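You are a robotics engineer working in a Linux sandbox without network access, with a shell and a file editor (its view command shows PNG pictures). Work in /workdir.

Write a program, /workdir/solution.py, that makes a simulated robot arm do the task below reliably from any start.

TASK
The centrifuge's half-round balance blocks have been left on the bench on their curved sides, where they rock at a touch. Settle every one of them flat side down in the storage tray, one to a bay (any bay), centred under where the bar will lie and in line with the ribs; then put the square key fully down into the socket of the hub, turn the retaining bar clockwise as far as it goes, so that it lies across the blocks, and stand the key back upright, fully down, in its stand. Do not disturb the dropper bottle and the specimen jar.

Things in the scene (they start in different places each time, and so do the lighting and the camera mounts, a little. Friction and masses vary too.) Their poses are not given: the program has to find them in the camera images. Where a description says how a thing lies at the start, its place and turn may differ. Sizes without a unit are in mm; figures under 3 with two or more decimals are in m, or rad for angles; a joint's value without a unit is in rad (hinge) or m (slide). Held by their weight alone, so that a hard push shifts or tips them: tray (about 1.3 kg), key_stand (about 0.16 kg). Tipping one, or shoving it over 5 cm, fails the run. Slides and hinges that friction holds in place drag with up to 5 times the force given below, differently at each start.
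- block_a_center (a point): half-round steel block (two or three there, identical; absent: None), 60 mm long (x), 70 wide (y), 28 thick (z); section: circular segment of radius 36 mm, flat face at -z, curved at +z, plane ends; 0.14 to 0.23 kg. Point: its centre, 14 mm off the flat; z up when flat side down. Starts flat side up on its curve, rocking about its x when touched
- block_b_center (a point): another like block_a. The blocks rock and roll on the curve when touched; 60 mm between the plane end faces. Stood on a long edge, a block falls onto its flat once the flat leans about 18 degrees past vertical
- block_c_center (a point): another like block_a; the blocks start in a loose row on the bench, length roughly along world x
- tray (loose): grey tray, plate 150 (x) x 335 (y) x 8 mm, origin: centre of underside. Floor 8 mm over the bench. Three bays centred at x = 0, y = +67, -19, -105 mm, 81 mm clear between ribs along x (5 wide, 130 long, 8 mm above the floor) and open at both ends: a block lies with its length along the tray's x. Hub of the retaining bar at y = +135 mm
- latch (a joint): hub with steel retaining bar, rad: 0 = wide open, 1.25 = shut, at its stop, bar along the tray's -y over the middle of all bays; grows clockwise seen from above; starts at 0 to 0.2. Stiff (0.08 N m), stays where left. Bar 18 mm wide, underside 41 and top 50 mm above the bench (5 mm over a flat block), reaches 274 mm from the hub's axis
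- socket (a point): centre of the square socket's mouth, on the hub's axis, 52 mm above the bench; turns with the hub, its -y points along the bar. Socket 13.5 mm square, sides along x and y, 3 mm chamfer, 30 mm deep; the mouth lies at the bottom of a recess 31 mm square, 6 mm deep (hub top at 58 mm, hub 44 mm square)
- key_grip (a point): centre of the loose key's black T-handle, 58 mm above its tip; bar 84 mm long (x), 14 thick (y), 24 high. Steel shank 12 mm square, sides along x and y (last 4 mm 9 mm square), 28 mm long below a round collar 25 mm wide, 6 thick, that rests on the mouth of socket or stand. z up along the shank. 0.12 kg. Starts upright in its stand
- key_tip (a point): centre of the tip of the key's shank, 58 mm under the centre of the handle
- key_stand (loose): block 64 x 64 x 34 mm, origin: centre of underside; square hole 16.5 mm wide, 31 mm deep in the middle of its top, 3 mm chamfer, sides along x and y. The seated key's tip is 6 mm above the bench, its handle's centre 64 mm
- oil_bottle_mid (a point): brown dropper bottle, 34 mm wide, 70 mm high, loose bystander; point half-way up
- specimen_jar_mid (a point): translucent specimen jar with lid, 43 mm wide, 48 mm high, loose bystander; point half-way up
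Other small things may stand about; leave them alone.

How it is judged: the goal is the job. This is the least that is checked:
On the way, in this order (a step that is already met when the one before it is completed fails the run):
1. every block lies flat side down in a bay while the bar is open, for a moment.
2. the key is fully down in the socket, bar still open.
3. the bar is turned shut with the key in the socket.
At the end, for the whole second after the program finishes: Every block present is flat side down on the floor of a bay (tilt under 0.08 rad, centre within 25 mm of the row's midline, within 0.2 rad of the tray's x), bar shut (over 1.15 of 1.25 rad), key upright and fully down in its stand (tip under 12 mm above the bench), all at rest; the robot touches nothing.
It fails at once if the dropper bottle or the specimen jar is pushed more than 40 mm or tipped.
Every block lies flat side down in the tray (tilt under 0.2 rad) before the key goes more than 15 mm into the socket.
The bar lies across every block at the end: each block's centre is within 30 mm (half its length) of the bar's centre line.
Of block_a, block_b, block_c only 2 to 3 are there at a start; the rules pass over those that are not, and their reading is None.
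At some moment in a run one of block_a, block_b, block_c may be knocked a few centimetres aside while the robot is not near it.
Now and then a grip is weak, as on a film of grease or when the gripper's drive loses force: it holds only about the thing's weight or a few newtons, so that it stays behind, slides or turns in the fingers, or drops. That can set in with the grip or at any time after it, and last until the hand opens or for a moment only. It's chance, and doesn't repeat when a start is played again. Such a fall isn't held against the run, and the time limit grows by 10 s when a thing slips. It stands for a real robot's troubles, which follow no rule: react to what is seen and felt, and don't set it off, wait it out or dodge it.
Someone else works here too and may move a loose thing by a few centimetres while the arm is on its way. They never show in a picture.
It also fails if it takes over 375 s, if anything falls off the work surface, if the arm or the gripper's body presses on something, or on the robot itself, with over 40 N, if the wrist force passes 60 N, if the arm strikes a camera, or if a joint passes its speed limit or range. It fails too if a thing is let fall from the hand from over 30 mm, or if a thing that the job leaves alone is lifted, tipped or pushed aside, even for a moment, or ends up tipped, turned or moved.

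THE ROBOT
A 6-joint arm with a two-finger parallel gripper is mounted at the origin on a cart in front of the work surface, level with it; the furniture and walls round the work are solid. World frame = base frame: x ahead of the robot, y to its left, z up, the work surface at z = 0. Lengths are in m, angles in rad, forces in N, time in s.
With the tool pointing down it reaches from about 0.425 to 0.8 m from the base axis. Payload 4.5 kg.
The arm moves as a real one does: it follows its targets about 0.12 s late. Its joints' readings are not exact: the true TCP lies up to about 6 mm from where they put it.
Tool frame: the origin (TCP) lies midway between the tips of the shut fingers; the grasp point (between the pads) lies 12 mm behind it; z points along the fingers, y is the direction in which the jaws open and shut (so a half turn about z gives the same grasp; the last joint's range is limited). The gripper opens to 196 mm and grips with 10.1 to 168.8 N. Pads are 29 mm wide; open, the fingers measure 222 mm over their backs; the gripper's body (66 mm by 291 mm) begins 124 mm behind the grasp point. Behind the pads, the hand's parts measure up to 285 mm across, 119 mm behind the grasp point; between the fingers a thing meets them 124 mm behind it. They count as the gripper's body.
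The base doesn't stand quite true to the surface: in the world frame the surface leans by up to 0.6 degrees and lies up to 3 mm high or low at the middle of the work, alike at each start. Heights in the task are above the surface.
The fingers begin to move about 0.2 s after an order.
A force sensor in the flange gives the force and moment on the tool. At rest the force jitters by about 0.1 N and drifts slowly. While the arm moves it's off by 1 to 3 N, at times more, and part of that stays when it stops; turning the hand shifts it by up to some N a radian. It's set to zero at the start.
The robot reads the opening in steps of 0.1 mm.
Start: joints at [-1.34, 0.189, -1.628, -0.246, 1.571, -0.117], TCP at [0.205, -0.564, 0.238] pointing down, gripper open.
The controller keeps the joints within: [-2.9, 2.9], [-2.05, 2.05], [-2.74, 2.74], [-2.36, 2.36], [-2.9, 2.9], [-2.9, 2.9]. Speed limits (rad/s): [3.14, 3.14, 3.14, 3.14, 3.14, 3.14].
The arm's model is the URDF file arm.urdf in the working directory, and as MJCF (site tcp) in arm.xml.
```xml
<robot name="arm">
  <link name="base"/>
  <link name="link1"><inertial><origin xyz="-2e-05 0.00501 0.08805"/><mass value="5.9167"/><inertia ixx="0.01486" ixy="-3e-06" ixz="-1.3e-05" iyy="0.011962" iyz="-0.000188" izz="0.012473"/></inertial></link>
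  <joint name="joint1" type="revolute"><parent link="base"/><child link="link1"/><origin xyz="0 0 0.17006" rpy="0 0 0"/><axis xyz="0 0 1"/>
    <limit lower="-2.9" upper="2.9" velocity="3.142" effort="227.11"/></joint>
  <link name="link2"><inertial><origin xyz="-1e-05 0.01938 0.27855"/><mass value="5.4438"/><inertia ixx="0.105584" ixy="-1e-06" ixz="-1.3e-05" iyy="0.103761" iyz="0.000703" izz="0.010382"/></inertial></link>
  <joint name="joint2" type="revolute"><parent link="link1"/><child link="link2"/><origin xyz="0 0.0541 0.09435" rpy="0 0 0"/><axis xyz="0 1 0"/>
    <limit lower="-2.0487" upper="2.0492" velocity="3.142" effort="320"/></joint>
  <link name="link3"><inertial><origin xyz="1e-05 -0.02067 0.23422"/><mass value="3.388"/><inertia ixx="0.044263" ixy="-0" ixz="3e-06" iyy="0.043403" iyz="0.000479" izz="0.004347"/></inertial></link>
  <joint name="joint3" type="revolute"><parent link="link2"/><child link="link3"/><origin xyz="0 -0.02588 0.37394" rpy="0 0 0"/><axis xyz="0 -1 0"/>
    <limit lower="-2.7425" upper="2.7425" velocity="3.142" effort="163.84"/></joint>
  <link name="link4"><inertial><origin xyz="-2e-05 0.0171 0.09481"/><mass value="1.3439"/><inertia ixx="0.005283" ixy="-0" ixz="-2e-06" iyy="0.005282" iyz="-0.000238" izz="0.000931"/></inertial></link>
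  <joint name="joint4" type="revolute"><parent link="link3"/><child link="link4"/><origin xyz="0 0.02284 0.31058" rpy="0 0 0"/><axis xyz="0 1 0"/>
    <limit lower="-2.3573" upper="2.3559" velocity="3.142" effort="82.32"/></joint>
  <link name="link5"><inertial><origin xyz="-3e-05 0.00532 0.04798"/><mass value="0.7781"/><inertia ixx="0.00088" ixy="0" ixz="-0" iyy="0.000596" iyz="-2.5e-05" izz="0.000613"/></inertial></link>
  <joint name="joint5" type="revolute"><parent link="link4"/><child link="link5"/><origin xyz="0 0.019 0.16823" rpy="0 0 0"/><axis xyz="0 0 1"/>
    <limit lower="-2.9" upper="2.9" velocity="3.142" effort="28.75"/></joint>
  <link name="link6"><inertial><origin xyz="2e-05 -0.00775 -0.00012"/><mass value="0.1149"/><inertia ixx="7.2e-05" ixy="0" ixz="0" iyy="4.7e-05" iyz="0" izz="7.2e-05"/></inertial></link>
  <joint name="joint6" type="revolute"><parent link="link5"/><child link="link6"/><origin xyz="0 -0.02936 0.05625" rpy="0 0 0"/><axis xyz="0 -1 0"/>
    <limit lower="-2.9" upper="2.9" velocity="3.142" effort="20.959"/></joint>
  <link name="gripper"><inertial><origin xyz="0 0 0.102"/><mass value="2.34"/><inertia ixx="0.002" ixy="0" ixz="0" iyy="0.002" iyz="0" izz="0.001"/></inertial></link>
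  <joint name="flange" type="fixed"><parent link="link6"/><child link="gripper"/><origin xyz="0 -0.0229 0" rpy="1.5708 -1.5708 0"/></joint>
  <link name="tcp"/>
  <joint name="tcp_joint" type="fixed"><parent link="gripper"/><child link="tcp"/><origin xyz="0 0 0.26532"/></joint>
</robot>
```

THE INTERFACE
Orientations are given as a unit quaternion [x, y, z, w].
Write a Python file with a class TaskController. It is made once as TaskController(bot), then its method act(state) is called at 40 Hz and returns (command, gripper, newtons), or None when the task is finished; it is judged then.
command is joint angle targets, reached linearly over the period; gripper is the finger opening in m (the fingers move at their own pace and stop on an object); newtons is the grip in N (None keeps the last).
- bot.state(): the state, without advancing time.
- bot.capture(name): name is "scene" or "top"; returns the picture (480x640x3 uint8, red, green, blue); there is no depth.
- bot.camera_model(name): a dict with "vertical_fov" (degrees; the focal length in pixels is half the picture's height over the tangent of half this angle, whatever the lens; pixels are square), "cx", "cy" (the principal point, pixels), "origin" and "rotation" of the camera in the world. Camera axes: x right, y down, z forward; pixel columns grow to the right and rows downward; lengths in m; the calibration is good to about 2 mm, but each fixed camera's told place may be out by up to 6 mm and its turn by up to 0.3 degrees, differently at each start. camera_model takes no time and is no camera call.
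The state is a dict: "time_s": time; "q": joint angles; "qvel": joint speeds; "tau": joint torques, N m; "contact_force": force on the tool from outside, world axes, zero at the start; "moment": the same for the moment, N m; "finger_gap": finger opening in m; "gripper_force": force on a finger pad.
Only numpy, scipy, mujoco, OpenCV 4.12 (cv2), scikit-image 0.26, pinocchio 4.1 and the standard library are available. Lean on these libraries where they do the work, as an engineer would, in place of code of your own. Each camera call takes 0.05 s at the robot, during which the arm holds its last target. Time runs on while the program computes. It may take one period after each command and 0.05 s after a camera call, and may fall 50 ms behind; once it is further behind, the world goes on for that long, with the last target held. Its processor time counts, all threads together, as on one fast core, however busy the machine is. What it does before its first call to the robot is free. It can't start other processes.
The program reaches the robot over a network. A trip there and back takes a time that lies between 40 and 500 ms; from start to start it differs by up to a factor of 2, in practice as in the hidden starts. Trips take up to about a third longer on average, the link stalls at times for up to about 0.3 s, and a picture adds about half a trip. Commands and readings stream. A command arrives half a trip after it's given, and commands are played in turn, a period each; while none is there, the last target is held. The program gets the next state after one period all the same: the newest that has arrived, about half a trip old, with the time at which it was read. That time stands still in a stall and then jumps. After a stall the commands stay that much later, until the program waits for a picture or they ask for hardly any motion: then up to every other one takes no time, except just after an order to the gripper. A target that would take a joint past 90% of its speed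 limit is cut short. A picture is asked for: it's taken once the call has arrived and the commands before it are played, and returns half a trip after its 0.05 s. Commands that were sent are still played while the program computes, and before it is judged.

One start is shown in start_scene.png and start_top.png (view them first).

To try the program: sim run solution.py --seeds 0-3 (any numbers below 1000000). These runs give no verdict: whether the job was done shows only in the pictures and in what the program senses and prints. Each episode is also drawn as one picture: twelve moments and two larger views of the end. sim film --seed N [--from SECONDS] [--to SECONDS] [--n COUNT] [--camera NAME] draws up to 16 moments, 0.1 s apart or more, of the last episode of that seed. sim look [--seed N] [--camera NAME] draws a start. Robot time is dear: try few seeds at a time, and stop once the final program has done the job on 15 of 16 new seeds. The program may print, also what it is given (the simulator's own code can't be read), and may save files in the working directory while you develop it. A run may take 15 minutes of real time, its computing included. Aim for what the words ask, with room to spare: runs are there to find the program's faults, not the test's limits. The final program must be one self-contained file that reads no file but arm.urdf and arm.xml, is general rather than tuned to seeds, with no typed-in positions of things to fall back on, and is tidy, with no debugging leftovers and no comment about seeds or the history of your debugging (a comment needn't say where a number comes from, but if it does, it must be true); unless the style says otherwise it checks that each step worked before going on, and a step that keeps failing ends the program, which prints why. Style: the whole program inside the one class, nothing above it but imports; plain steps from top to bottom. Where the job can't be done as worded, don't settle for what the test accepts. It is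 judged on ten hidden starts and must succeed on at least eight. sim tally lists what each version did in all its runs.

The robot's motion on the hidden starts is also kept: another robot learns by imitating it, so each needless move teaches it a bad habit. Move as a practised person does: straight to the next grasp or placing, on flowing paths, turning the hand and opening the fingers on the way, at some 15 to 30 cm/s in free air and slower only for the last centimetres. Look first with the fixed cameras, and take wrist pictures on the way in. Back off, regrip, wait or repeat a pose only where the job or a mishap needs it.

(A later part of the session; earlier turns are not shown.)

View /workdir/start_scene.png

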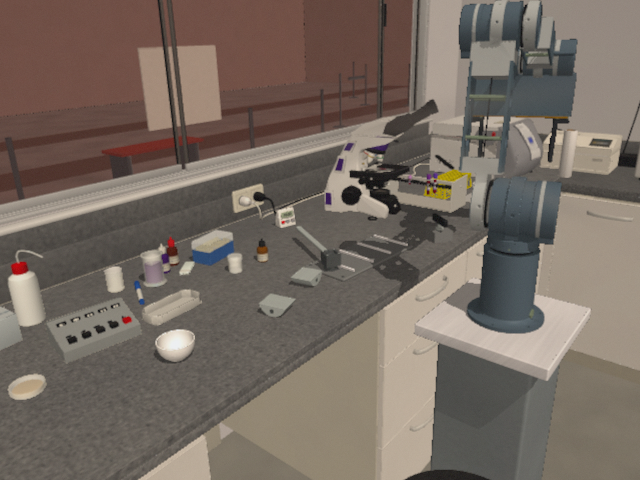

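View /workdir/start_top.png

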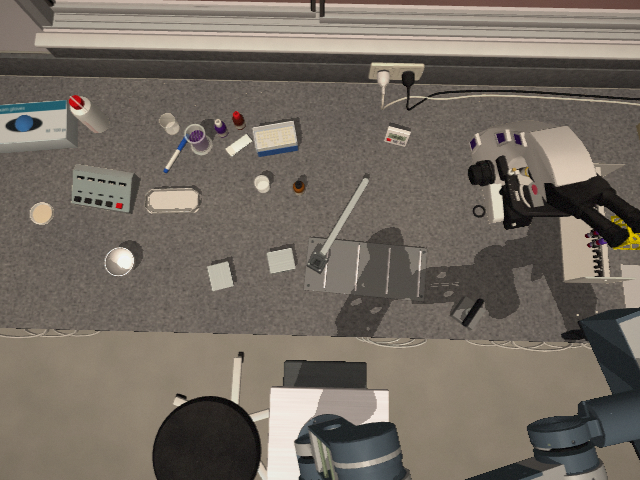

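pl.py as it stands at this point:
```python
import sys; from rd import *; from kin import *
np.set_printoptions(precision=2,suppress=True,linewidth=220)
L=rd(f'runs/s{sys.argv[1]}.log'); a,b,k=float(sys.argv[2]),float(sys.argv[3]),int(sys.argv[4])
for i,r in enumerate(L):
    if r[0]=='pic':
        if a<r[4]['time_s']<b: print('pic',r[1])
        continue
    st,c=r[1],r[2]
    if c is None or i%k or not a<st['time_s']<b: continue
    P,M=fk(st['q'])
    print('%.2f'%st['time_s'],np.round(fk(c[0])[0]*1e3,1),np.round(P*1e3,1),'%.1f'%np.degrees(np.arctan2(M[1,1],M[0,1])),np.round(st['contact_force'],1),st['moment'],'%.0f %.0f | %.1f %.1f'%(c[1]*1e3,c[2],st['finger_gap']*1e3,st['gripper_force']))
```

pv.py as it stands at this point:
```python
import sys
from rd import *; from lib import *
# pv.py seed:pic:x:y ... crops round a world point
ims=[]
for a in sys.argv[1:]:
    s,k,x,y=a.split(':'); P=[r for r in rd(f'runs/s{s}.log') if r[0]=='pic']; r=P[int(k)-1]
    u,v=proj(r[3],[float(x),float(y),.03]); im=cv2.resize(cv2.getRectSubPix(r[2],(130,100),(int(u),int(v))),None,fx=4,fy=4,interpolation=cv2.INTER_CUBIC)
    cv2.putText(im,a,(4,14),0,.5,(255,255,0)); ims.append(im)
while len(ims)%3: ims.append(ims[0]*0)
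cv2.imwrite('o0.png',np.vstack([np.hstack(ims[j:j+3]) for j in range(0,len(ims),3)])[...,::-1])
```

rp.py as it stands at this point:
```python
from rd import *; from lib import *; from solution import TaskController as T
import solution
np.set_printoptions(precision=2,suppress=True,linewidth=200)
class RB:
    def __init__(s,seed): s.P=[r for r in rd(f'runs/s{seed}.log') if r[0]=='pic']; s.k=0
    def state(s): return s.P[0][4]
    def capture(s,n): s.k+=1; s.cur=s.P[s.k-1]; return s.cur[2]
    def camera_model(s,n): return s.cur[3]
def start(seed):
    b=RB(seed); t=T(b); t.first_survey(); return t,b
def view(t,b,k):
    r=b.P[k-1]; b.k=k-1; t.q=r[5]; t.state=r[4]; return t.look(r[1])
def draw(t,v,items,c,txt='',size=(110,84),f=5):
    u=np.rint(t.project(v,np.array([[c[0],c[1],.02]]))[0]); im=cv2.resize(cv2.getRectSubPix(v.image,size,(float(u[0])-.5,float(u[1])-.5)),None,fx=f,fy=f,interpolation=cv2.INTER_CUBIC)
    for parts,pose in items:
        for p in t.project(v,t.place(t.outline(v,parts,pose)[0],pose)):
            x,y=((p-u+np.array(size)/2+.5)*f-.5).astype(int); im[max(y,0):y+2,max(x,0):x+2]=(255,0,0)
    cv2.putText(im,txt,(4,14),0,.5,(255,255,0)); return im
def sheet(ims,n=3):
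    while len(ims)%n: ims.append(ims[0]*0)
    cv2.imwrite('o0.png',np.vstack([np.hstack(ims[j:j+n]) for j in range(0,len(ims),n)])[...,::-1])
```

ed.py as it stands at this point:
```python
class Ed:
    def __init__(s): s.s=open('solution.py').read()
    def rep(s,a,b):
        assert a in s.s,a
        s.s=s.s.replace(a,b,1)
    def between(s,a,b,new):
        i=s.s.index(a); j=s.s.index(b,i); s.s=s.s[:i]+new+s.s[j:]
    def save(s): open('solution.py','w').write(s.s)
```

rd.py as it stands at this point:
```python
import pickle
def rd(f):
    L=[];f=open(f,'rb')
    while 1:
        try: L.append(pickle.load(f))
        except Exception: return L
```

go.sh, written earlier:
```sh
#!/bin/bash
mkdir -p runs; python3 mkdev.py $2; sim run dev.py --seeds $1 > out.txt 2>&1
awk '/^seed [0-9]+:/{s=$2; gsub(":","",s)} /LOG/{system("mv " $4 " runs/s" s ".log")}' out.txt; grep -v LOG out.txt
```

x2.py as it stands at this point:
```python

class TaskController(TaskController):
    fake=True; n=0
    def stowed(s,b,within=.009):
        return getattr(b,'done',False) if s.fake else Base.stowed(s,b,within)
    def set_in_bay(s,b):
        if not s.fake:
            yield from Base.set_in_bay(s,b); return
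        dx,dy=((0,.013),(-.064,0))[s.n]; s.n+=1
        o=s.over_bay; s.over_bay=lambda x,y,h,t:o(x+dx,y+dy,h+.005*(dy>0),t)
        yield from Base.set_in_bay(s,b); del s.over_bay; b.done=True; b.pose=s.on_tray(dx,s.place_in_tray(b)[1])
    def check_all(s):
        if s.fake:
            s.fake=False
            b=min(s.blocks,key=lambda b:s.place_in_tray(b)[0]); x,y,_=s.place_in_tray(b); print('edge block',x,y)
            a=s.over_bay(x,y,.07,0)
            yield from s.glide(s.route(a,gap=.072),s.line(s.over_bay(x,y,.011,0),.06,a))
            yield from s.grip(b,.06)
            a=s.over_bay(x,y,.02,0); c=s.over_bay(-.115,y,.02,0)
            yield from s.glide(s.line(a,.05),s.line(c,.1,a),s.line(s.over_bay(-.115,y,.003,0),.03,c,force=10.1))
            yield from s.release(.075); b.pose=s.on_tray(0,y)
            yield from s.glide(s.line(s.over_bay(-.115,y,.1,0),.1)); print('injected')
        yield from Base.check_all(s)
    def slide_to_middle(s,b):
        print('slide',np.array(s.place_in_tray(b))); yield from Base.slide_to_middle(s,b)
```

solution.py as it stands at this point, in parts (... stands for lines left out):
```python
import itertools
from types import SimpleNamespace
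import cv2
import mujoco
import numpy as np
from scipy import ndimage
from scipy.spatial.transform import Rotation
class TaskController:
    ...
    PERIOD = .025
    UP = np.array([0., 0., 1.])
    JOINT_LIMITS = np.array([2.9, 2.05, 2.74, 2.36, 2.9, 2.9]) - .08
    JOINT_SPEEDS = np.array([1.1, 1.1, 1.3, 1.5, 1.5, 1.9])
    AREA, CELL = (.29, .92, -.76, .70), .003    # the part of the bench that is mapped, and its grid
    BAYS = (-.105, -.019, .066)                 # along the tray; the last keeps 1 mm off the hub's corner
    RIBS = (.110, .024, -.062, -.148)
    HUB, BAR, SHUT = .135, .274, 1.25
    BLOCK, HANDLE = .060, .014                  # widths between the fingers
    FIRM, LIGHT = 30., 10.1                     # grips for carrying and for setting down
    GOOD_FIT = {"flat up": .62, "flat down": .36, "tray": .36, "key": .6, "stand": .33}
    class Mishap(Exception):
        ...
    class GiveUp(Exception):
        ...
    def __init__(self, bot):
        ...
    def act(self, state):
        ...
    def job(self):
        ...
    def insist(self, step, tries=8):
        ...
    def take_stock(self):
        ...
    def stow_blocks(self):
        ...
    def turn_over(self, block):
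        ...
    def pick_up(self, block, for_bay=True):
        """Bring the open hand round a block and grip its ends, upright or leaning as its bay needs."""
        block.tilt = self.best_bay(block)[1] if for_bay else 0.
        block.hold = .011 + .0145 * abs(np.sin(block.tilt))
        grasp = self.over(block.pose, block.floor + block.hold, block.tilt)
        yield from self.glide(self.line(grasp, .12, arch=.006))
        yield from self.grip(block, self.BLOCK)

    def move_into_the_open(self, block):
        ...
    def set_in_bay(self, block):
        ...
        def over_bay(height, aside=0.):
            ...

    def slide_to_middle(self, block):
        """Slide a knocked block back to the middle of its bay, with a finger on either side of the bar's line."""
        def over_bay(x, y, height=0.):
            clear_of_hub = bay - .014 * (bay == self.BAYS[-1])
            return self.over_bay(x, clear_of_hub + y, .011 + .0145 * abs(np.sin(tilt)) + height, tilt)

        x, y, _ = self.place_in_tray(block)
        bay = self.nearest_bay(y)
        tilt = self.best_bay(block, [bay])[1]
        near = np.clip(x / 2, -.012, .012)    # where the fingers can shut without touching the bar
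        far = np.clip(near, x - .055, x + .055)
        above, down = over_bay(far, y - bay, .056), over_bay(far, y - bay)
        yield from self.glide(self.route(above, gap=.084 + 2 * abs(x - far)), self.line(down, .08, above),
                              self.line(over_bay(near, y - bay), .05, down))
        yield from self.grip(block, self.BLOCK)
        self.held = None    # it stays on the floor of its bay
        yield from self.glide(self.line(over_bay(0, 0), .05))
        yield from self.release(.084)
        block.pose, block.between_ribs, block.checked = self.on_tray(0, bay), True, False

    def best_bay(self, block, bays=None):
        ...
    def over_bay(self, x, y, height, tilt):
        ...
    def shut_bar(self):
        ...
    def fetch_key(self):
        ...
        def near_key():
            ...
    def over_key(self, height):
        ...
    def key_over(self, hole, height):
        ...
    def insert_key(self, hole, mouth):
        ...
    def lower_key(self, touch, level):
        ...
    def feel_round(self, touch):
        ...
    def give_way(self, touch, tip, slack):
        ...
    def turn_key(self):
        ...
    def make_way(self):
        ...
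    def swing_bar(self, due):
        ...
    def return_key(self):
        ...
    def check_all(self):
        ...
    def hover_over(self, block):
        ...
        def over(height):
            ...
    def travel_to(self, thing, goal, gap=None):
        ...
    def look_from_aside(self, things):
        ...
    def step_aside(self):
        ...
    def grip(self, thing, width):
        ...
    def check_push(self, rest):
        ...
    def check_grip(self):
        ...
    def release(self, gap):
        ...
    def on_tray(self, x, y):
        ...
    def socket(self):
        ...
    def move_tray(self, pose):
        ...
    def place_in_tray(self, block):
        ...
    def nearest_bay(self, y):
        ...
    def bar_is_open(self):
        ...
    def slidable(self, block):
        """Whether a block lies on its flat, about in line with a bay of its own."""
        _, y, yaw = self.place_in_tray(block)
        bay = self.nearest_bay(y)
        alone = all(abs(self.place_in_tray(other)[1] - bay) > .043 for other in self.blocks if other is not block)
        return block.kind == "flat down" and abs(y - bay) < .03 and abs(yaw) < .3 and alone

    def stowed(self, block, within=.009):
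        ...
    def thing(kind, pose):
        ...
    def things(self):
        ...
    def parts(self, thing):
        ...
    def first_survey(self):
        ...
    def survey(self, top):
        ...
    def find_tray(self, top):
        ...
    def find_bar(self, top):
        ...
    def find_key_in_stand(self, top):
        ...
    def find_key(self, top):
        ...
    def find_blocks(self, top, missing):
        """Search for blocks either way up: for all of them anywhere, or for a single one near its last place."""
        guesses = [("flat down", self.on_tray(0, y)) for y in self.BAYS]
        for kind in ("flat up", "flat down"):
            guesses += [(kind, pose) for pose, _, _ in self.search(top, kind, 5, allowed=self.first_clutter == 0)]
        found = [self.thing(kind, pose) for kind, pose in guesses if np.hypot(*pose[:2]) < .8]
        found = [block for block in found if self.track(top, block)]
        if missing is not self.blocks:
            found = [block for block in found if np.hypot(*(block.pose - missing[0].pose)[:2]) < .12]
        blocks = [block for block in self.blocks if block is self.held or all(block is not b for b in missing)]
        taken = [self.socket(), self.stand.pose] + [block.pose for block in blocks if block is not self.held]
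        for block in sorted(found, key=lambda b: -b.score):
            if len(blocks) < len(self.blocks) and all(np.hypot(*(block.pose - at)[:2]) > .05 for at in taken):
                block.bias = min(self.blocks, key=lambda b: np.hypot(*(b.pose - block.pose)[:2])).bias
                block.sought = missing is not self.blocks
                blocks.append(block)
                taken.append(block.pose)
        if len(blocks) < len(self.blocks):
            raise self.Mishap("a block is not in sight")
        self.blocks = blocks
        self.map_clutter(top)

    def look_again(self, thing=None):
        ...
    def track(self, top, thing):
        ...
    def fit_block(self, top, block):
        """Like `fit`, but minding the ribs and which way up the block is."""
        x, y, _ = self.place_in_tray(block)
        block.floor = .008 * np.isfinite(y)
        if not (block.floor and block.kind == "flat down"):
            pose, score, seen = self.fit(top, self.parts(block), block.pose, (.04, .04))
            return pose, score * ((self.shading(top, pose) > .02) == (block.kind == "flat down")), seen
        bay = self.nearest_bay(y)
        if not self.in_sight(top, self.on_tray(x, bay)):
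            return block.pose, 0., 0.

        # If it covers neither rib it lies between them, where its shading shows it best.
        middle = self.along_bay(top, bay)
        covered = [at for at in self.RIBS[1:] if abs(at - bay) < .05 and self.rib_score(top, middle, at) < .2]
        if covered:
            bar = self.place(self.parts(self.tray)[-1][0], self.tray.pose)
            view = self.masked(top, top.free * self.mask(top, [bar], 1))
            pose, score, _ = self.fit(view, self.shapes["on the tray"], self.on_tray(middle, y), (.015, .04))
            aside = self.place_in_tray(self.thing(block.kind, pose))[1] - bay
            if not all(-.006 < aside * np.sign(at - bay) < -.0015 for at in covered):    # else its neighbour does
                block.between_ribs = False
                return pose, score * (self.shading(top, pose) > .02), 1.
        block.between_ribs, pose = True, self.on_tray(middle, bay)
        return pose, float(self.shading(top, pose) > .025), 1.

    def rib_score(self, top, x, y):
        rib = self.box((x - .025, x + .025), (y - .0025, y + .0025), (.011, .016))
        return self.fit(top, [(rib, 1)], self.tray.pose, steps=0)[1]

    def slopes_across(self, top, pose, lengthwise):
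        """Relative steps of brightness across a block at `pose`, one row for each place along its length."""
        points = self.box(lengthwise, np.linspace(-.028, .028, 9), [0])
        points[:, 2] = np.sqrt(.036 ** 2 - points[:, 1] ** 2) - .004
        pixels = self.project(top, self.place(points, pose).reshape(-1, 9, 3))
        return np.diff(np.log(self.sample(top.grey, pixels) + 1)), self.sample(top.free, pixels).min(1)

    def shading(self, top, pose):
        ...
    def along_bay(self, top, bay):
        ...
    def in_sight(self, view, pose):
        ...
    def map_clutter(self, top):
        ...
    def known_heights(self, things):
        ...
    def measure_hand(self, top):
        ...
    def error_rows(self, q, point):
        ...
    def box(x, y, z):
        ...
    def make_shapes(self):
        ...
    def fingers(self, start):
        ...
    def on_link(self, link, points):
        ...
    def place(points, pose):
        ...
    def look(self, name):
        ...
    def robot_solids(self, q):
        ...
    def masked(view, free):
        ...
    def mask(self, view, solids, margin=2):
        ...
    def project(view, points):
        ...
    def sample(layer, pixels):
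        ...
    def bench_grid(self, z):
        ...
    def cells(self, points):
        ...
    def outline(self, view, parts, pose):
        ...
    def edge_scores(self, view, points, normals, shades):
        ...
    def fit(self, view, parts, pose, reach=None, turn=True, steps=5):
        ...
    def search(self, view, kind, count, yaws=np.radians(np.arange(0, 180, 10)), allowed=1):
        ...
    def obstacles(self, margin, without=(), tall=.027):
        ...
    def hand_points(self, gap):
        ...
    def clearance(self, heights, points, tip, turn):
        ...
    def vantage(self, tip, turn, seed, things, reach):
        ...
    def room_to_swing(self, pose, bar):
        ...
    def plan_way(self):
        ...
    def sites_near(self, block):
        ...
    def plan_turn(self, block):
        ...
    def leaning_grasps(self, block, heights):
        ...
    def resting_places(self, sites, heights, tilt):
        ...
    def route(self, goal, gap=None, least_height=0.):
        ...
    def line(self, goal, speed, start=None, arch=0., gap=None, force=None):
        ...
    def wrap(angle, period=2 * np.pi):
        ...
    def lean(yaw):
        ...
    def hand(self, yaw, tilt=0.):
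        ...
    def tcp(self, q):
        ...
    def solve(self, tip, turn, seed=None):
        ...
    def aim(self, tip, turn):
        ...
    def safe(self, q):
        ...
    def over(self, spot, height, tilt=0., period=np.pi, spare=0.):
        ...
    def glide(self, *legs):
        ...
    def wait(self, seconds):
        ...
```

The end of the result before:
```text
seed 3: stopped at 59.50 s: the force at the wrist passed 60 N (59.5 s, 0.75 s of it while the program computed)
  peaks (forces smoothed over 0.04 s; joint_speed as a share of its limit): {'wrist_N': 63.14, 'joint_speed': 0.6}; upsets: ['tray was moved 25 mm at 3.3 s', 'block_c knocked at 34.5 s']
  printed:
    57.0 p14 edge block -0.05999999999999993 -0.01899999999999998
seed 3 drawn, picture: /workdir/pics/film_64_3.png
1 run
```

```bash
cd /workdir && python3 pl.py 3 57 60 4; python3 pv.py 3:9:0.56:-0.15 3:10:0.56:-0.15 3:12:0.56:-0.15 3:13:0.56:-0.15 3:14:0.56:-0.15 3:7:0.56:-0.15
```

View /workdir/o0.png

```text
57.06 [ 415.1 -263.6   57.2] [ 414.6 -263.2   56.2] -171.9 [ 0.3 -0.7 -0.1] [-0.01 -0.01  0.01] 50 10 | 29.3 0.0
57.15 [ 415.2 -263.6   58.2] [ 414.7 -263.3   56.5] -171.9 [ 0.6 -0.5 -0.3] [-0.   -0.01  0.01] 50 10 | 45.7 0.0
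57.26 [ 415.2 -263.7   62.5] [ 414.9 -263.5   56.8] -171.9 [ 0.4 -0.2 -0. ] [-0.02 -0.01 -0.  ] 72 10 | 49.6 0.0
57.34 [ 415.6 -263.4   71.4] [ 415.  -263.5   56.9] -171.9 [ 0.1 -0.1 -0.1] [0. 0. 0.] 72 10 | 50.0 0.0
57.45 [ 418.2 -259.8   83.7] [ 415.  -263.5   57.3] -171.9 [ 0.3 -0.3 -0.6] [-0.01 -0.   -0.01] 72 10 | 50.0 0.0
57.55 [ 425.5 -249.1   95.7] [ 415.  -263.5   59.4] -171.9 [ 0.3 -0.2 -1.6] [ 0.  0. -0.] 72 10 | 50.0 0.0
57.65 [ 437.6 -231.2  104. ] [ 415.1 -263.5   65.2] -171.9 [-0.  -1.  -2.6] [-0.03  0.01 -0.01] 72 10 | 50.0 0.0
57.74 [ 452.  -209.5  107.5] [ 416.2 -262.4   74.2] -172.0 [-0.7 -1.1 -1.3] [-0.13  0.07 -0.  ] 72 10 | 56.1 0.0
57.86 [ 466.9 -187.1  107.5] [ 421.3 -255.7   88.2] -172.3 [-1.2 -2.6 -1. ] [-0.21  0.12  0.01] 72 10 | 70.3 0.0
57.95 [ 481.5 -165.1  104.2] [ 429.7 -243.9   98. ] -172.9 [-0.5 -2.1  0.7] [-0.17  0.1  -0.01] 72 10 | 71.7 0.0
58.05 [ 494.7 -145.2   96.5] [ 442.4 -225.3  105. ] -173.7 [-1.5 -1.5 -1.6] [-0.09  0.05 -0.  ] 72 10 | 72.0 0.0
58.14 [ 503.8 -131.2   85.5] [ 455.5 -205.8  108.1] -174.5 [-0.8  0.4  0.8] [-0.02  0.03  0.  ] 72 10 | 72.0 0.0
58.25 [ 507.8 -124.7   75.2] [ 471.4 -181.8  107.7] -175.6 [-0.7 -1.   0.4] [ 0.01 -0.    0.01] 72 10 | 72.0 0.0
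58.34 [ 508.6 -123.4   67.5] [ 484.3 -162.   103.6] -176.4 [ 0.5 -2.   0.8] [ 0.07 -0.04  0.  ] 72 10 | 72.0 0.0
58.44 [ 508.6 -123.3   61.4] [ 496.4 -143.5   95.4] -177.2 [ 1.9  1.  -0.1] [ 0.15 -0.11 -0.01] 72 10 | 72.0 0.0
58.52 [ 508.6 -123.3   55.4] [ 503.1 -133.6   87.8] -177.6 [ 2.5  0.9 -0.5] [ 0.17 -0.14 -0.01] 72 10 | 72.0 0.0
58.64 [ 508.7 -123.3   49.4] [ 508.2 -125.5   75.8] -178.0 [ 0.8  0.1 -0.3] [ 0.1  -0.06 -0.  ] 72 10 | 72.0 0.0
58.74 [ 508.7 -123.3   43.4] [ 509.2 -123.8   68.1] -178.1 [ 0.4 -0.2 -1.5] [ 0.   -0.03 -0.  ] 72 10 | 72.0 0.0
58.83 [ 508.7 -123.2   37.4] [ 509.  -123.4   63.2] -178.1 [-0.1  0.5 -0.2] [ 0.    0.03 -0.01] 72 10 | 72.0 0.0
58.96 [ 508.7 -123.2   31.4] [ 509.2 -123.4   56.8] -178.1 [ 0.1 -0.6  0.7] [-0.03 -0.   -0.01] 72 10 | 72.0 0.0
59.05 [ 508.7 -123.2   25.8] [ 509.  -123.3   51.1] -178.1 [ 0.5 -0.5 -0.1] [-0.01  0.01  0.  ] 72 10 | 72.0 0.0
59.14 [ 508.7 -123.2   21.5] [ 508.8 -123.3   45.4] -178.1 [-0.2 -0.2 -0.2] [-0.01 -0.   -0.  ] 72 10 | 72.0 0.0
59.25 [ 508.6 -123.1   19.5] [ 508.8 -123.2   38.7] -178.1 [ 0.4 -0.8  0.1] [-0.02  0.01  0.02] 72 10 | 72.0 0.0
59.34 [ 508.6 -123.1   19. ] [ 508.7 -123.2   33.2] -178.1 [ 0.4 -0.7  0. ] [-0.02 -0.01  0.  ] 72 10 | 72.0 0.0
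```

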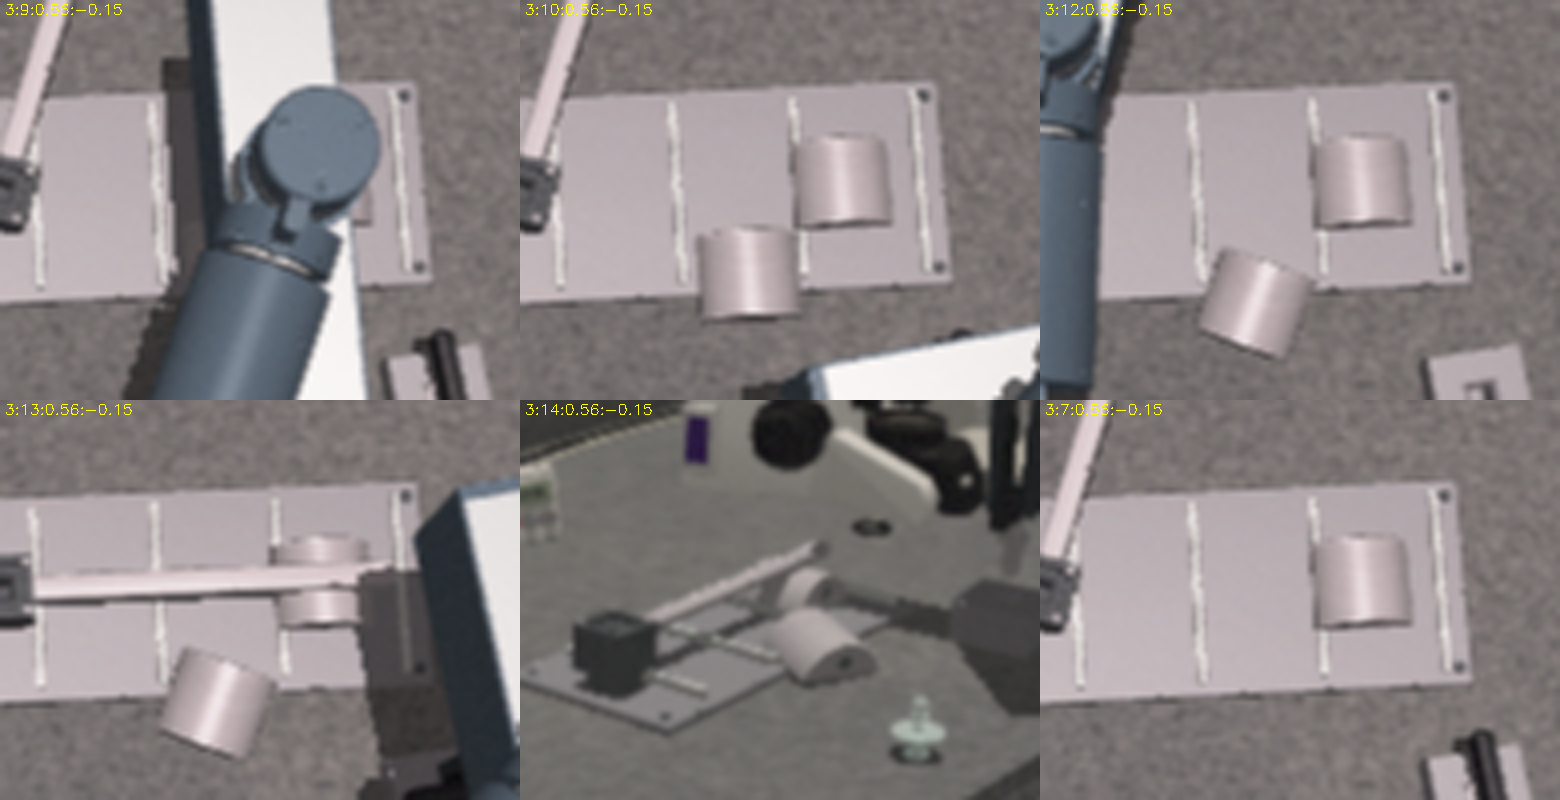

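```bash
cd /workdir && cat > t9.py <<'E'
from rp import *
from types import SimpleNamespace
ims=[]
for seed,k,bay in ((0,16,-.019),(3,10,-.019),(3,12,-.019),(3,13,-.019),(3,13,-.105),(14,15,-.019),(9,13,-.019),(2,16,-.019),(3,12,-.105)):
    t,b=start(seed); top=view(t,b,k)
    if seed in(3,9,2): t.tray.pose=t.fit(top,t.shapes['tray'],t.tray.pose,(.03,.03))[0]; t.find_bar(top)
    else: t.find_tray(top)
    m=t.along_bay(top,bay)
    bar=t.place(t.parts(t.tray)[-1][0],t.tray.pose); v=t.masked(top,top.free*t.mask(top,[bar],1))
    print(seed,k,'%.3f'%m,np.array([t.rib_score(top,m,at) for at in t.RIBS[1:] if abs(at-bay)<.05]),'%.3f'%t.shading(top,t.on_tray(m,bay)))
    dome,sh=t.shapes['on the tray'][0]; items=[]
    for s in (sh,np.maximum(sh,0)):
        q,sc,_=max((t.fit(v,[(dome,s)],t.on_tray(m,bay)+(0,0,a),(.03,.04)) for a in (0,-.35,.35)),key=lambda f:f[1])
        x,y,_=t.place([np.r_[(q-t.tray.pose)[:2],0]],(0,0,-t.tray.pose[2]))[0]
        print('    %5.1f %5.1f %5.2f (%.2f) %.3f'%(x*1e3,(y-bay)*1e3,q[2]-t.tray.pose[2],sc,t.shading(top,q))); items.append(([(dome,s)],q))
    ims.append(draw(t,top,items[:1],t.on_tray(m,bay),f'{seed}:{k}',size=(80,64)))
sheet(ims)
E
python3 t9.py
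```

View /workdir/o0.png

```text
0 16 -0.063 [0.29 0.39] 0.072
    -47.0  60.7 -0.03 (0.36) 0.004
    -67.7  -3.2 -0.05 (0.56) 0.071
3 10 -0.061 [0.29 0.32] 0.097
    -65.2  -2.0 -0.10 (0.42) 0.104
    -65.0  -3.5 -0.03 (0.50) 0.101
3 12 -0.060 [0.19 0.21] 0.077
    -80.4  10.2 -0.48 (0.27) 0.127
    -79.2  11.6 -0.45 (0.44) 0.109
3 13 -0.070 [0.22 0.17] 0.082
    -42.0   4.0  0.04 (0.28) 0.002
    -85.6  11.3 -0.44 (0.45) 0.102
3 13 -0.024 [-0.02  0.  ] 0.058
    -46.2  -4.5 -0.07 (0.31) 0.007
    -45.5  23.7 -0.01 (0.42) 0.006
14 15 -0.030 [0.61 0.6 ] 0.079
    -43.8   3.6 -0.00 (0.31) 0.059
    -43.9   9.4 -0.01 (0.38) 0.058
9 13 0.008 [ 0.4  -0.29] 0.082
      7.6 -10.2  0.01 (0.53) 0.098
      7.8 -17.5 -0.05 (0.53) 0.088
2 16 -0.022 [0.52 0.51] 0.086
    -20.5   2.9 -0.02 (0.62) 0.093
    -20.4  10.2  0.04 (0.65) 0.085
3 12 -0.084 [-0.02  0.1 ] 0.016
    -60.3   5.5 -0.06 (0.25) 0.002
    -59.9  10.7 -0.02 (0.28) 0.003
```

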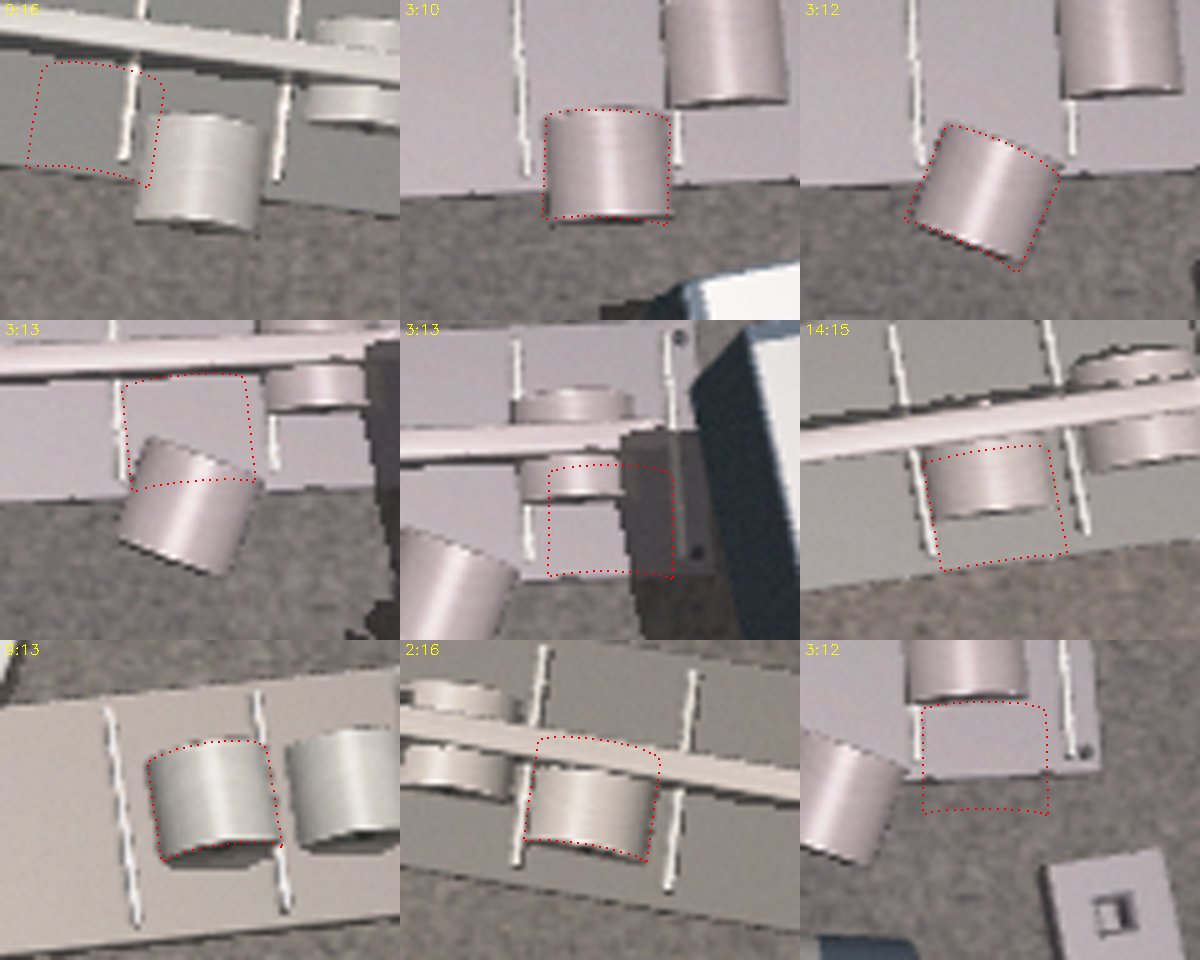

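```bash
cd /workdir && cat > p1.py <<'E'
from ed import *
e=Ed()
e.between("        # If it covers neither rib","    def slopes_across",'''        # Between the ribs its shading shows it best; on a rib or at the bay's end, its outline.
        x = self.along_bay(top, bay)
        if not self.lies_in_bay(top, x, bay):
            bar = self.place(self.parts(self.tray)[-1][0], self.tray.pose)
            view = self.masked(top, top.free * self.mask(top, [bar], 1))
            fits = [self.fit(view, self.shapes["on the tray"], block.pose, (.03, .04))]
            if abs(x) > .045:
                fits += [self.fit(view, self.parts(block), self.on_tray(x, bay) + (0, 0, turn), (.03, .02))
                         for turn in (0, -.35, .35)]
            fits = [(pose, score * (self.shading(top, pose) > .03)) for pose, score, _ in fits]
            pose, score = max(fits, key=lambda fit: fit[1])
            x, y, _ = self.place_in_tray(self.thing(block.kind, pose))
            if score < self.GOOD_FIT[block.kind] or not self.lies_in_bay(top, x, bay, y - bay):
                block.between_ribs, block.floor = False, .008 * np.isfinite(y)
                return pose, score, 1.
        block.between_ribs = True
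        return self.on_tray(x, bay), 1., 1.

    def lies_in_bay(self, top, x, bay, aside=0.):
        """Whether a block's curve shows at `x` in a bay, and no rib that it may reach is covered."""
        if abs(x) > .045 or abs(aside) > .007 or self.shading(top, self.on_tray(x, bay)) < .025:
            return False
        ribs = [self.box((x - .025, x + .025), (y - .0025, y + .0025), (.011, .016))
                for y in self.RIBS[1:] if abs(y - bay) < .05 and aside * np.sign(y - bay) > -.0015]
        return all(self.fit(top, [(rib, 1)], self.tray.pose, steps=0)[1] > .2 for rib in ribs)

''')
e.rep("np.hypot(*(block.pose - at)[:2]) > .05 for at in taken","np.hypot(*(block.pose - at)[:2]) > .055 for at in taken")
e.rep('''        grasp = self.over(block.pose, block.floor + block.hold, block.tilt)
''','''        tip, turn = self.tcp(self.over(block.pose, block.floor + block.hold, block.tilt))
        clear = self.clearance(self.obstacles(.004, without=[block]), self.hand_points(.09), tip + self.offset, turn)
        block.hold += np.clip(.004 - clear, 0, .009)    # higher up if a finger comes down over a rib
        grasp = self.over(block.pose, block.floor + block.hold, block.tilt)
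''')
e.rep('''        x, y, _ = self.place_in_tray(block)
        bay = self.nearest_bay(y)
        tilt =''','''        x, y, yaw = self.place_in_tray(block)
        bay = self.nearest_bay(y)
        tilt =''')
e.rep('''        far = np.clip(near, x - .055, x + .055)
''','''        far = np.clip(near, x - .045, x + .045)
        gap = .088 + 2 * abs(x - far) + .04 * abs(yaw)
''')
e.rep("self.route(above, gap=.084 + 2 * abs(x - far))","self.route(above, gap=gap)")
e.rep('''        _, y, yaw = self.place_in_tray(block)
        bay = self.nearest_bay(y)
        alone''','''        x, y, yaw = self.place_in_tray(block)
        bay = self.nearest_bay(y)
        under_bar = not self.bar_is_open() and abs(x) < .065
        alone''')
e.rep('''abs(y - bay) < .03 and abs(yaw) < .3 and alone''','''alone and (abs(y - bay) < .03 and abs(yaw) < .25 or under_bar)''')
e.rep('''        """Whether a block lies on its flat, about in line with a bay of its own."""''','''        """Whether a block lies on its flat at a bay of its own, about in line or else held down by the bar."""''')
e.rep("under_bar = not self.bar_is_open() and abs(x) < .065","under_bar = not self.bar_is_open() and abs(x) < .065 and np.isfinite(y)")
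e.save()
E
python3 p1.py; cat > t9.py <<'E'
from rp import *
def one(seed,k,bays):
    t,b=start(seed); top=view(t,b,k)
    if seed in(3,9,2,10,12,13,8,7,5,4): t.tray.pose=t.fit(top,t.shapes['tray'],t.tray.pose,(.03,.03))[0]; t.find_bar(top)
    else: t.find_tray(top)
    for bay in bays:
        k_=t.thing('flat down',t.on_tray(0,bay)); t0=time.time(); ok=t.track(top,k_); x,y,a=t.place_in_tray(k_)
        print(seed,k,bay,ok,k_.lost,k_.between_ribs,'%.0f %.0f %.2f'%(x*1e3,(y-bay)*1e3,a),'%.2f'%getattr(k_,'score',-1),'%.2fs'%(time.time()-t0))
import time
for s,k in ((0,16),(0,17),(3,7),(3,10),(3,12),(3,13),(14,15),(14,16),(14,17),(9,13),(9,18),(2,16),(12,18),(10,22),(13,24)): one(s,k,T.BAYS)
E
python3 t9.py
```

```text
0 16 -0.105 True False True 1 0 0.00 1.00 0.00s
0 16 -0.019 True False False -68 -3 -0.05 0.56 0.01s
0 16 0.066 False True False 0 0 0.00 0.00 0.01s
0 17 -0.105 True False True 3 -0 0.00 1.00 0.00s
0 17 -0.019 True False True 14 -0 0.00 1.00 0.00s
0 17 0.066 False False False -0 0 0.00 -1.00 0.00s
3 7 -0.105 True False False -2 13 0.02 0.51 0.01s
3 7 -0.019 False True False -0 -0 0.00 0.16 0.02s
3 7 0.066 False True False 0 0 0.00 0.00 0.01s
3 10 -0.105 True False False -1 13 0.01 0.51 0.01s
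3 10 -0.019 True False False -65 -3 -0.03 0.50 0.01s
3 10 0.066 False True False 0 0 0.00 0.00 0.01s
3 12 -0.105 True False False 5 13 0.03 0.51 0.02s
3 12 -0.019 True False False -79 12 -0.45 0.44 0.02s
3 12 0.066 False False False 0 0 0.00 -1.00 0.00s
3 13 -0.105 False False False 0 0 0.00 -1.00 0.00s
3 13 -0.019 True False False -86 inf -0.44 0.45 0.01s
3 13 0.066 False True False 0 0 0.00 0.00 0.01s
14 15 -0.105 True False True 0 0 0.00 1.00 0.00s
14 15 -0.019 True False True -30 -0 0.00 1.00 0.00s
14 15 0.066 False True False -0 0 0.00 0.00 0.02s
14 16 -0.105 True False True 0 -0 0.00 1.00 0.01s
14 16 -0.019 True False True -0 0 0.00 1.00 0.01s
14 16 0.066 False True False 0 -0 0.00 0.00 0.01s
14 17 -0.105 True False True 0 0 0.00 1.00 0.00s
14 17 -0.019 True False True -0 0 0.00 1.00 0.01s
14 17 0.066 False True False -0 0 0.00 0.00 0.01s
9 13 -0.105 True False True 6 0 0.00 1.00 0.01s
9 13 -0.019 True False False 8 -10 0.01 0.53 0.01s
9 13 0.066 False True False -0 0 0.00 0.16 0.01s
9 18 -0.105 True False True -1 0 0.00 1.00 0.00s
9 18 -0.019 True False False -3 15 0.04 0.55 0.01s
9 18 0.066 False True False 0 -0 0.00 0.00 0.01s
2 16 -0.105 False True False 0 -0 0.00 0.00 0.01s
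2 16 -0.019 True False True -22 -0 0.00 1.00 0.00s
2 16 0.066 True False True 0 0 0.00 1.00 0.00s
12 18 -0.105 True False True 0 0 0.00 1.00 0.00s
12 18 -0.019 True False True 0 -0 0.00 1.00 0.00s
12 18 0.066 True False True 1 0 0.00 1.00 0.00s
10 22 -0.105 True False True -2 0 0.00 1.00 0.00s
10 22 -0.019 True False True 0 0 0.00 1.00 0.00s
10 22 0.066 True False True 0 0 0.00 1.00 0.00s
13 24 -0.105 True False True 2 0 0.00 1.00 0.00s
13 24 -0.019 True False True 2 0 0.00 1.00 0.00s
13 24 0.066 True False True 0 0 0.00 1.00 0.00s
```

```bash
cd /workdir && python3 - <<'E'
s=open('x2.py').read()
i=s.index("            b=min(s.blocks"); j=s.index("        yield from Base.check_all")
s=s[:i]+s[j:]+'''    def pick_up(s,b,for_bay=True):
        print('pick',np.array(s.place_in_tray(b))); yield from Base.pick_up(s,b,for_bay); print('hold',b.hold)
'''
open('x2.py','w').write(s)
E
./go.sh 3 x2.py; python3 -c "
from rd import *; print(len([r for r in rd('runs/s3.log') if r[0]=='pic']))"
```

```text
seed 3: ran (31.66 s, 2.26 s of it while the program computed)
  peaks (forces smoothed over 0.04 s; joint_speed as a share of its limit): {'wrist_N': 8.48, 'joint_speed': 0.48}; upsets: ['tray was moved 25 mm at 3.3 s']
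  printed:
    10.5 p4 pick [-0.0606     inf  0.3557]
    12.8 p4 hold 0.011
    20.9 p7 stow_blocks: there is no room to turn a block over
    24.2 p8 stow_blocks: the tray is not in sight
    25.7 p10 stow_blocks: the tray is not in sight
    26.5 p11 stow_blocks: the tray is not in sight
    27.3 p12 stow_blocks: the tray is not in sight
    28.1 p13 stow_blocks: the tray is not in sight
    28.9 p14 stow_blocks: the tray is not in sight
    29.7 p15 stow_blocks: the tray is not in sight
    29.7 p15 Stopped: stow_blocks failed 8 times
seed 3 drawn, picture: /workdir/pics/film_65_3.png
1 run
15
```

```bash
cd /workdir && cat > t10.py <<'E'
from rp import *
t,b=start(3); print(t.tray.pose,t.tray.bar,[x.pose for x in t.blocks])
for k in (1,3,8,10):
    top=view(t,b,k)
    print(k,b.P[k-1][1],t.search(top,"tray",3,np.radians(np.arange(-33,34,3))))
    print(t.fit(top,t.parts(t.tray),t.tray.pose,(.04,.04)))
E
python3 t10.py; python3 pv.py 3:5:0.5:0.05 3:6:0.5:0.2 3:7:0.5:0.2 3:8:0.5:0.2 3:8:0.56:-0.1 3:10:0.56:-0.1
```

View /workdir/o0.png

```text
[ 0.59 -0.13  0.03] 1.2400000000000002 [array([0.37, 0.29, 2.85]), array([ 0.6 ,  0.18, -0.03])]
1 top [(array([ 0.59, -0.13,  0.03]), np.float64(0.44134580740079177), np.float64(1.0)), (array([ 0.59, -0.21,  0.03]), np.float64(0.36983155870006573), np.float64(1.0)), (array([ 0.74, -0.5 ,  0.14]), np.float64(0.2599153367913827), np.float64(1.0))]
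(array([ 0.59, -0.13,  0.03]), np.float64(0.5326222855121269), np.float64(1.0))
3 top [(array([ 0.74, -0.5 ,  0.15]), np.float64(0.26370252049873205), np.float64(1.0)), (array([ 0.73, -0.42,  0.16]), np.float64(0.2375801468034992), np.float64(1.0)), (array([ 0.75, -0.59,  0.16]), np.float64(0.23418076561916598), np.float64(1.0))]
(array([ 0.57, -0.1 ,  0.04]), np.float64(0.5102652327604337), np.float64(0.2997601918465228))
8 top [(array([ 0.74, -0.5 ,  0.15]), np.float64(0.26098318407442345), np.float64(1.0)), (array([ 0.73, -0.42,  0.17]), np.float64(0.23911561455687472), np.float64(1.0)), (array([ 0.75, -0.59,  0.15]), np.float64(0.22656339478271628), np.float64(1.0))]
(array([ 0.57, -0.1 ,  0.03]), np.float64(0.47333852910499236), np.float64(1.0))
10 top [(array([ 0.74, -0.5 ,  0.15]), np.float64(0.26504825434356927), np.float64(1.0)), (array([ 0.73, -0.42,  0.17]), np.float64(0.24232379361380854), np.float64(1.0)), (array([ 0.75, -0.59,  0.16]), np.float64(0.22355772047402428), np.float64(1.0))]
(array([ 0.57, -0.1 ,  0.03]), np.float64(0.47432206132596877), np.float64(1.0))
```

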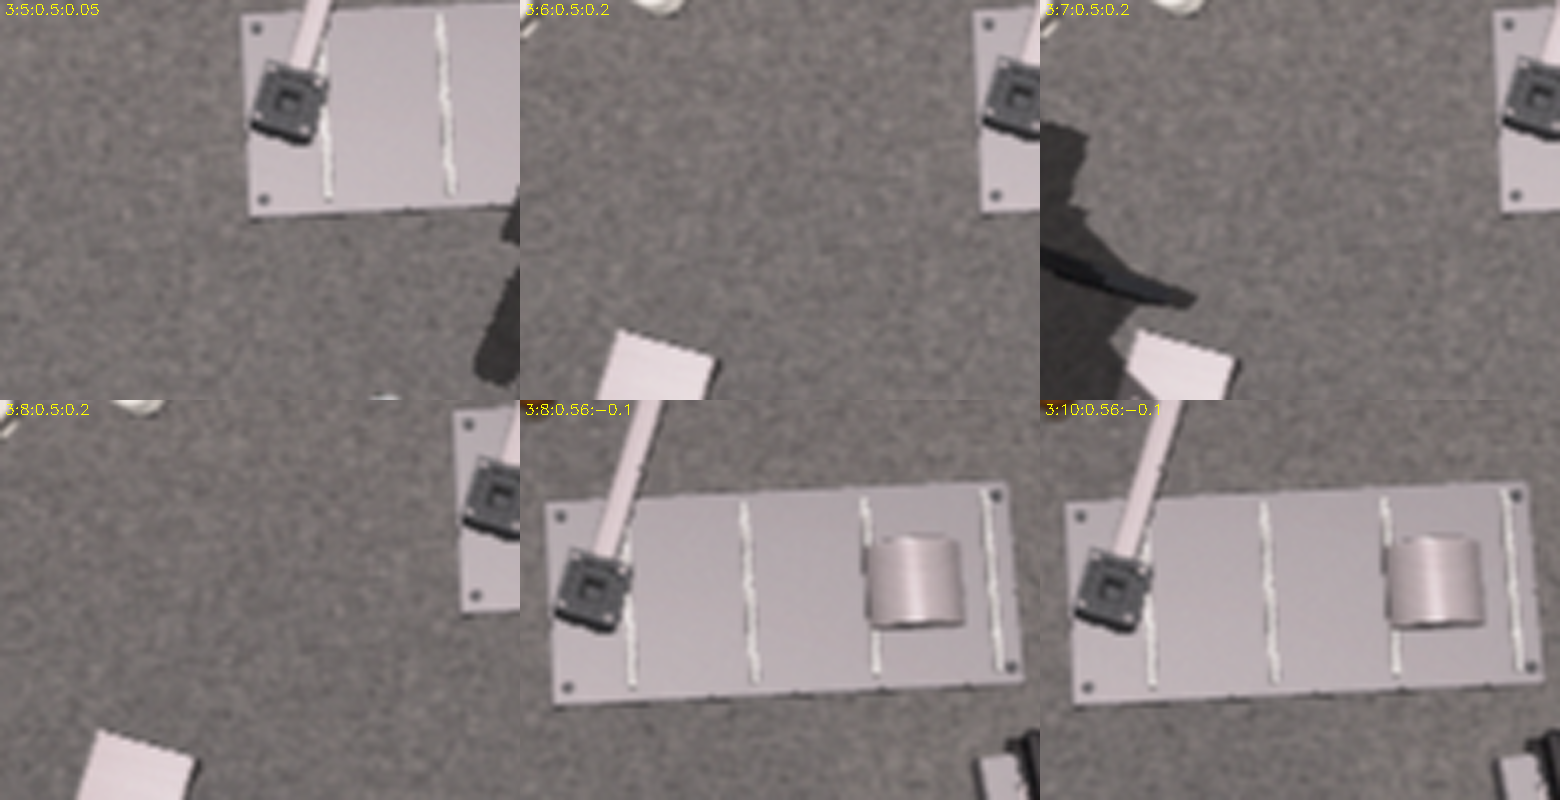

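```bash
cd /workdir && cat > t10.py <<'E'
from rp import *
t,b=start(3); ims=[]
for k in (3,5,6,7):
    if b.P[k-1][1]!='top': continue
    top=view(t,b,k); t.track(top,t.tray); t.map_clutter(top)
    print(k,t.plan_turn(t.blocks[0]) is None)
    ims.append(np.dstack([np.clip(t.obstacles(.0)[::-1,::-1]*2500,0,255).astype(np.uint8)]*3))
    im=t.sample(top.image*(.5+.5*top.free[...,None]),t.project(top,t.bench_grid(.02)))[::-1,::-1].astype(np.uint8); ims.append(np.pad(im,((1,1),(1,1),(0,0))))
sheet(ims,2)
E
python3 t10.py
```

View /workdir/o0.png

```text
3 False
5 False
6 False
7 False
```

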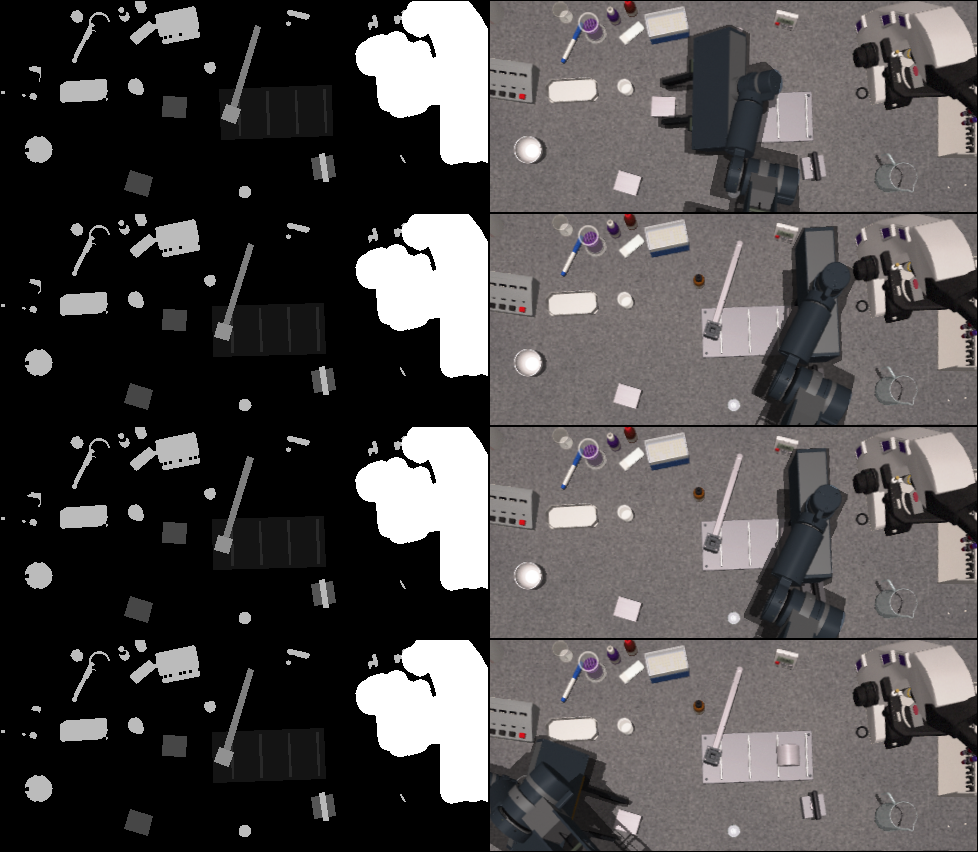

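```bash
cd /workdir && cat > t10.py <<'E'
from rp import *
t,b=start(3); blk=t.blocks[0]; t.blocks=[blk]
for k in (3,4,5,6,7):
    top=view(t,b,k); t.measure_hand(top); t.track(top,t.tray); print(k,t.track(top,blk),blk.pose*1e3,t.offset*1e3)
    h=t.obstacles(.009,without=[blk])
    print([(np.degrees(g[0]),g[1]) for g in t.leaning_grasps(blk,h)]); p=t.plan_turn(blk); print(p and (p.pick,p.hover,p.rest))
    for g in t.leaning_grasps(blk,h):
        q=t.aim(g[2],g[3]); t.tcp(q); print('  ',q,t.safe(q),t.data.xpos[4:6,2],np.hypot(*t.data.xpos[4,:2]))
E
python3 t10.py
```

```text
3 True [ 374.75  286.25 2853.88] [0. 0. 0.]
[(np.float64(55.0), 0.1)]
(array([ 0.77,  0.82, -1.23,  0.42,  1.16, -0.31]), array([ 0.78,  0.8 , -1.08,  0.59,  1.17, -0.31]), array([-0.16,  0.5 , -2.13, -0.3 ,  2.46, -2.46]))
   [ 0.77  0.82 -1.23  0.42  1.16 -0.31] True [0.38 0.25] 0.5515154624400265
4 False [ 374.75  286.25 2853.88] [-0.34 -0.52  0.  ]
[(np.float64(55.0), 0.1)]
(array([ 0.77,  0.82, -1.23,  0.42,  1.16, -0.31]), array([ 0.78,  0.81, -1.08,  0.59,  1.17, -0.31]), array([-0.16,  0.5 , -2.13, -0.3 ,  2.46, -2.46]))
   [ 0.77  0.82 -1.23  0.42  1.16 -0.31] True [0.38 0.25] 0.552106726333277
5 True [ 374.75  286.25 2853.88] [ 6.54 -2.25  0.  ]
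[(np.float64(55.0), 0.1)]
(array([ 0.77,  0.83, -1.21,  0.43,  1.16, -0.31]), array([ 0.79,  0.81, -1.06,  0.6 ,  1.17, -0.3 ]), array([-0.15,  0.5 , -2.14, -0.32,  2.47, -2.45]))
   [ 0.77  0.83 -1.21  0.43  1.16 -0.31] True [0.38 0.25] 0.5548742113332127
6 True [ 374.75  286.25 2853.88] [ 7.42 -3.77  0.  ]
[(np.float64(55.0), 0.1)]
(array([ 0.78,  0.83, -1.21,  0.43,  1.16, -0.31]), array([ 0.79,  0.82, -1.05,  0.6 ,  1.17, -0.3 ]), array([-0.15,  0.5 , -2.15, -0.32,  2.47, -2.45]))
   [ 0.78  0.83 -1.21  0.43  1.16 -0.31] True [0.38 0.25] 0.5558190993571563
7 True [ 374.25  286.   2870.61] [ 0.79 -5.76  0.  ]
[(np.float64(55.0), 0.1)]
(array([ 0.78,  0.82, -1.22,  0.42,  1.15, -0.32]), array([ 0.79,  0.81, -1.07,  0.59,  1.16, -0.31]), array([-0.15,  0.5 , -2.15, -0.32,  2.47, -2.45]))
   [ 0.78  0.82 -1.22  0.42  1.15 -0.32] True [0.38 0.25] 0.5530814394589589
```

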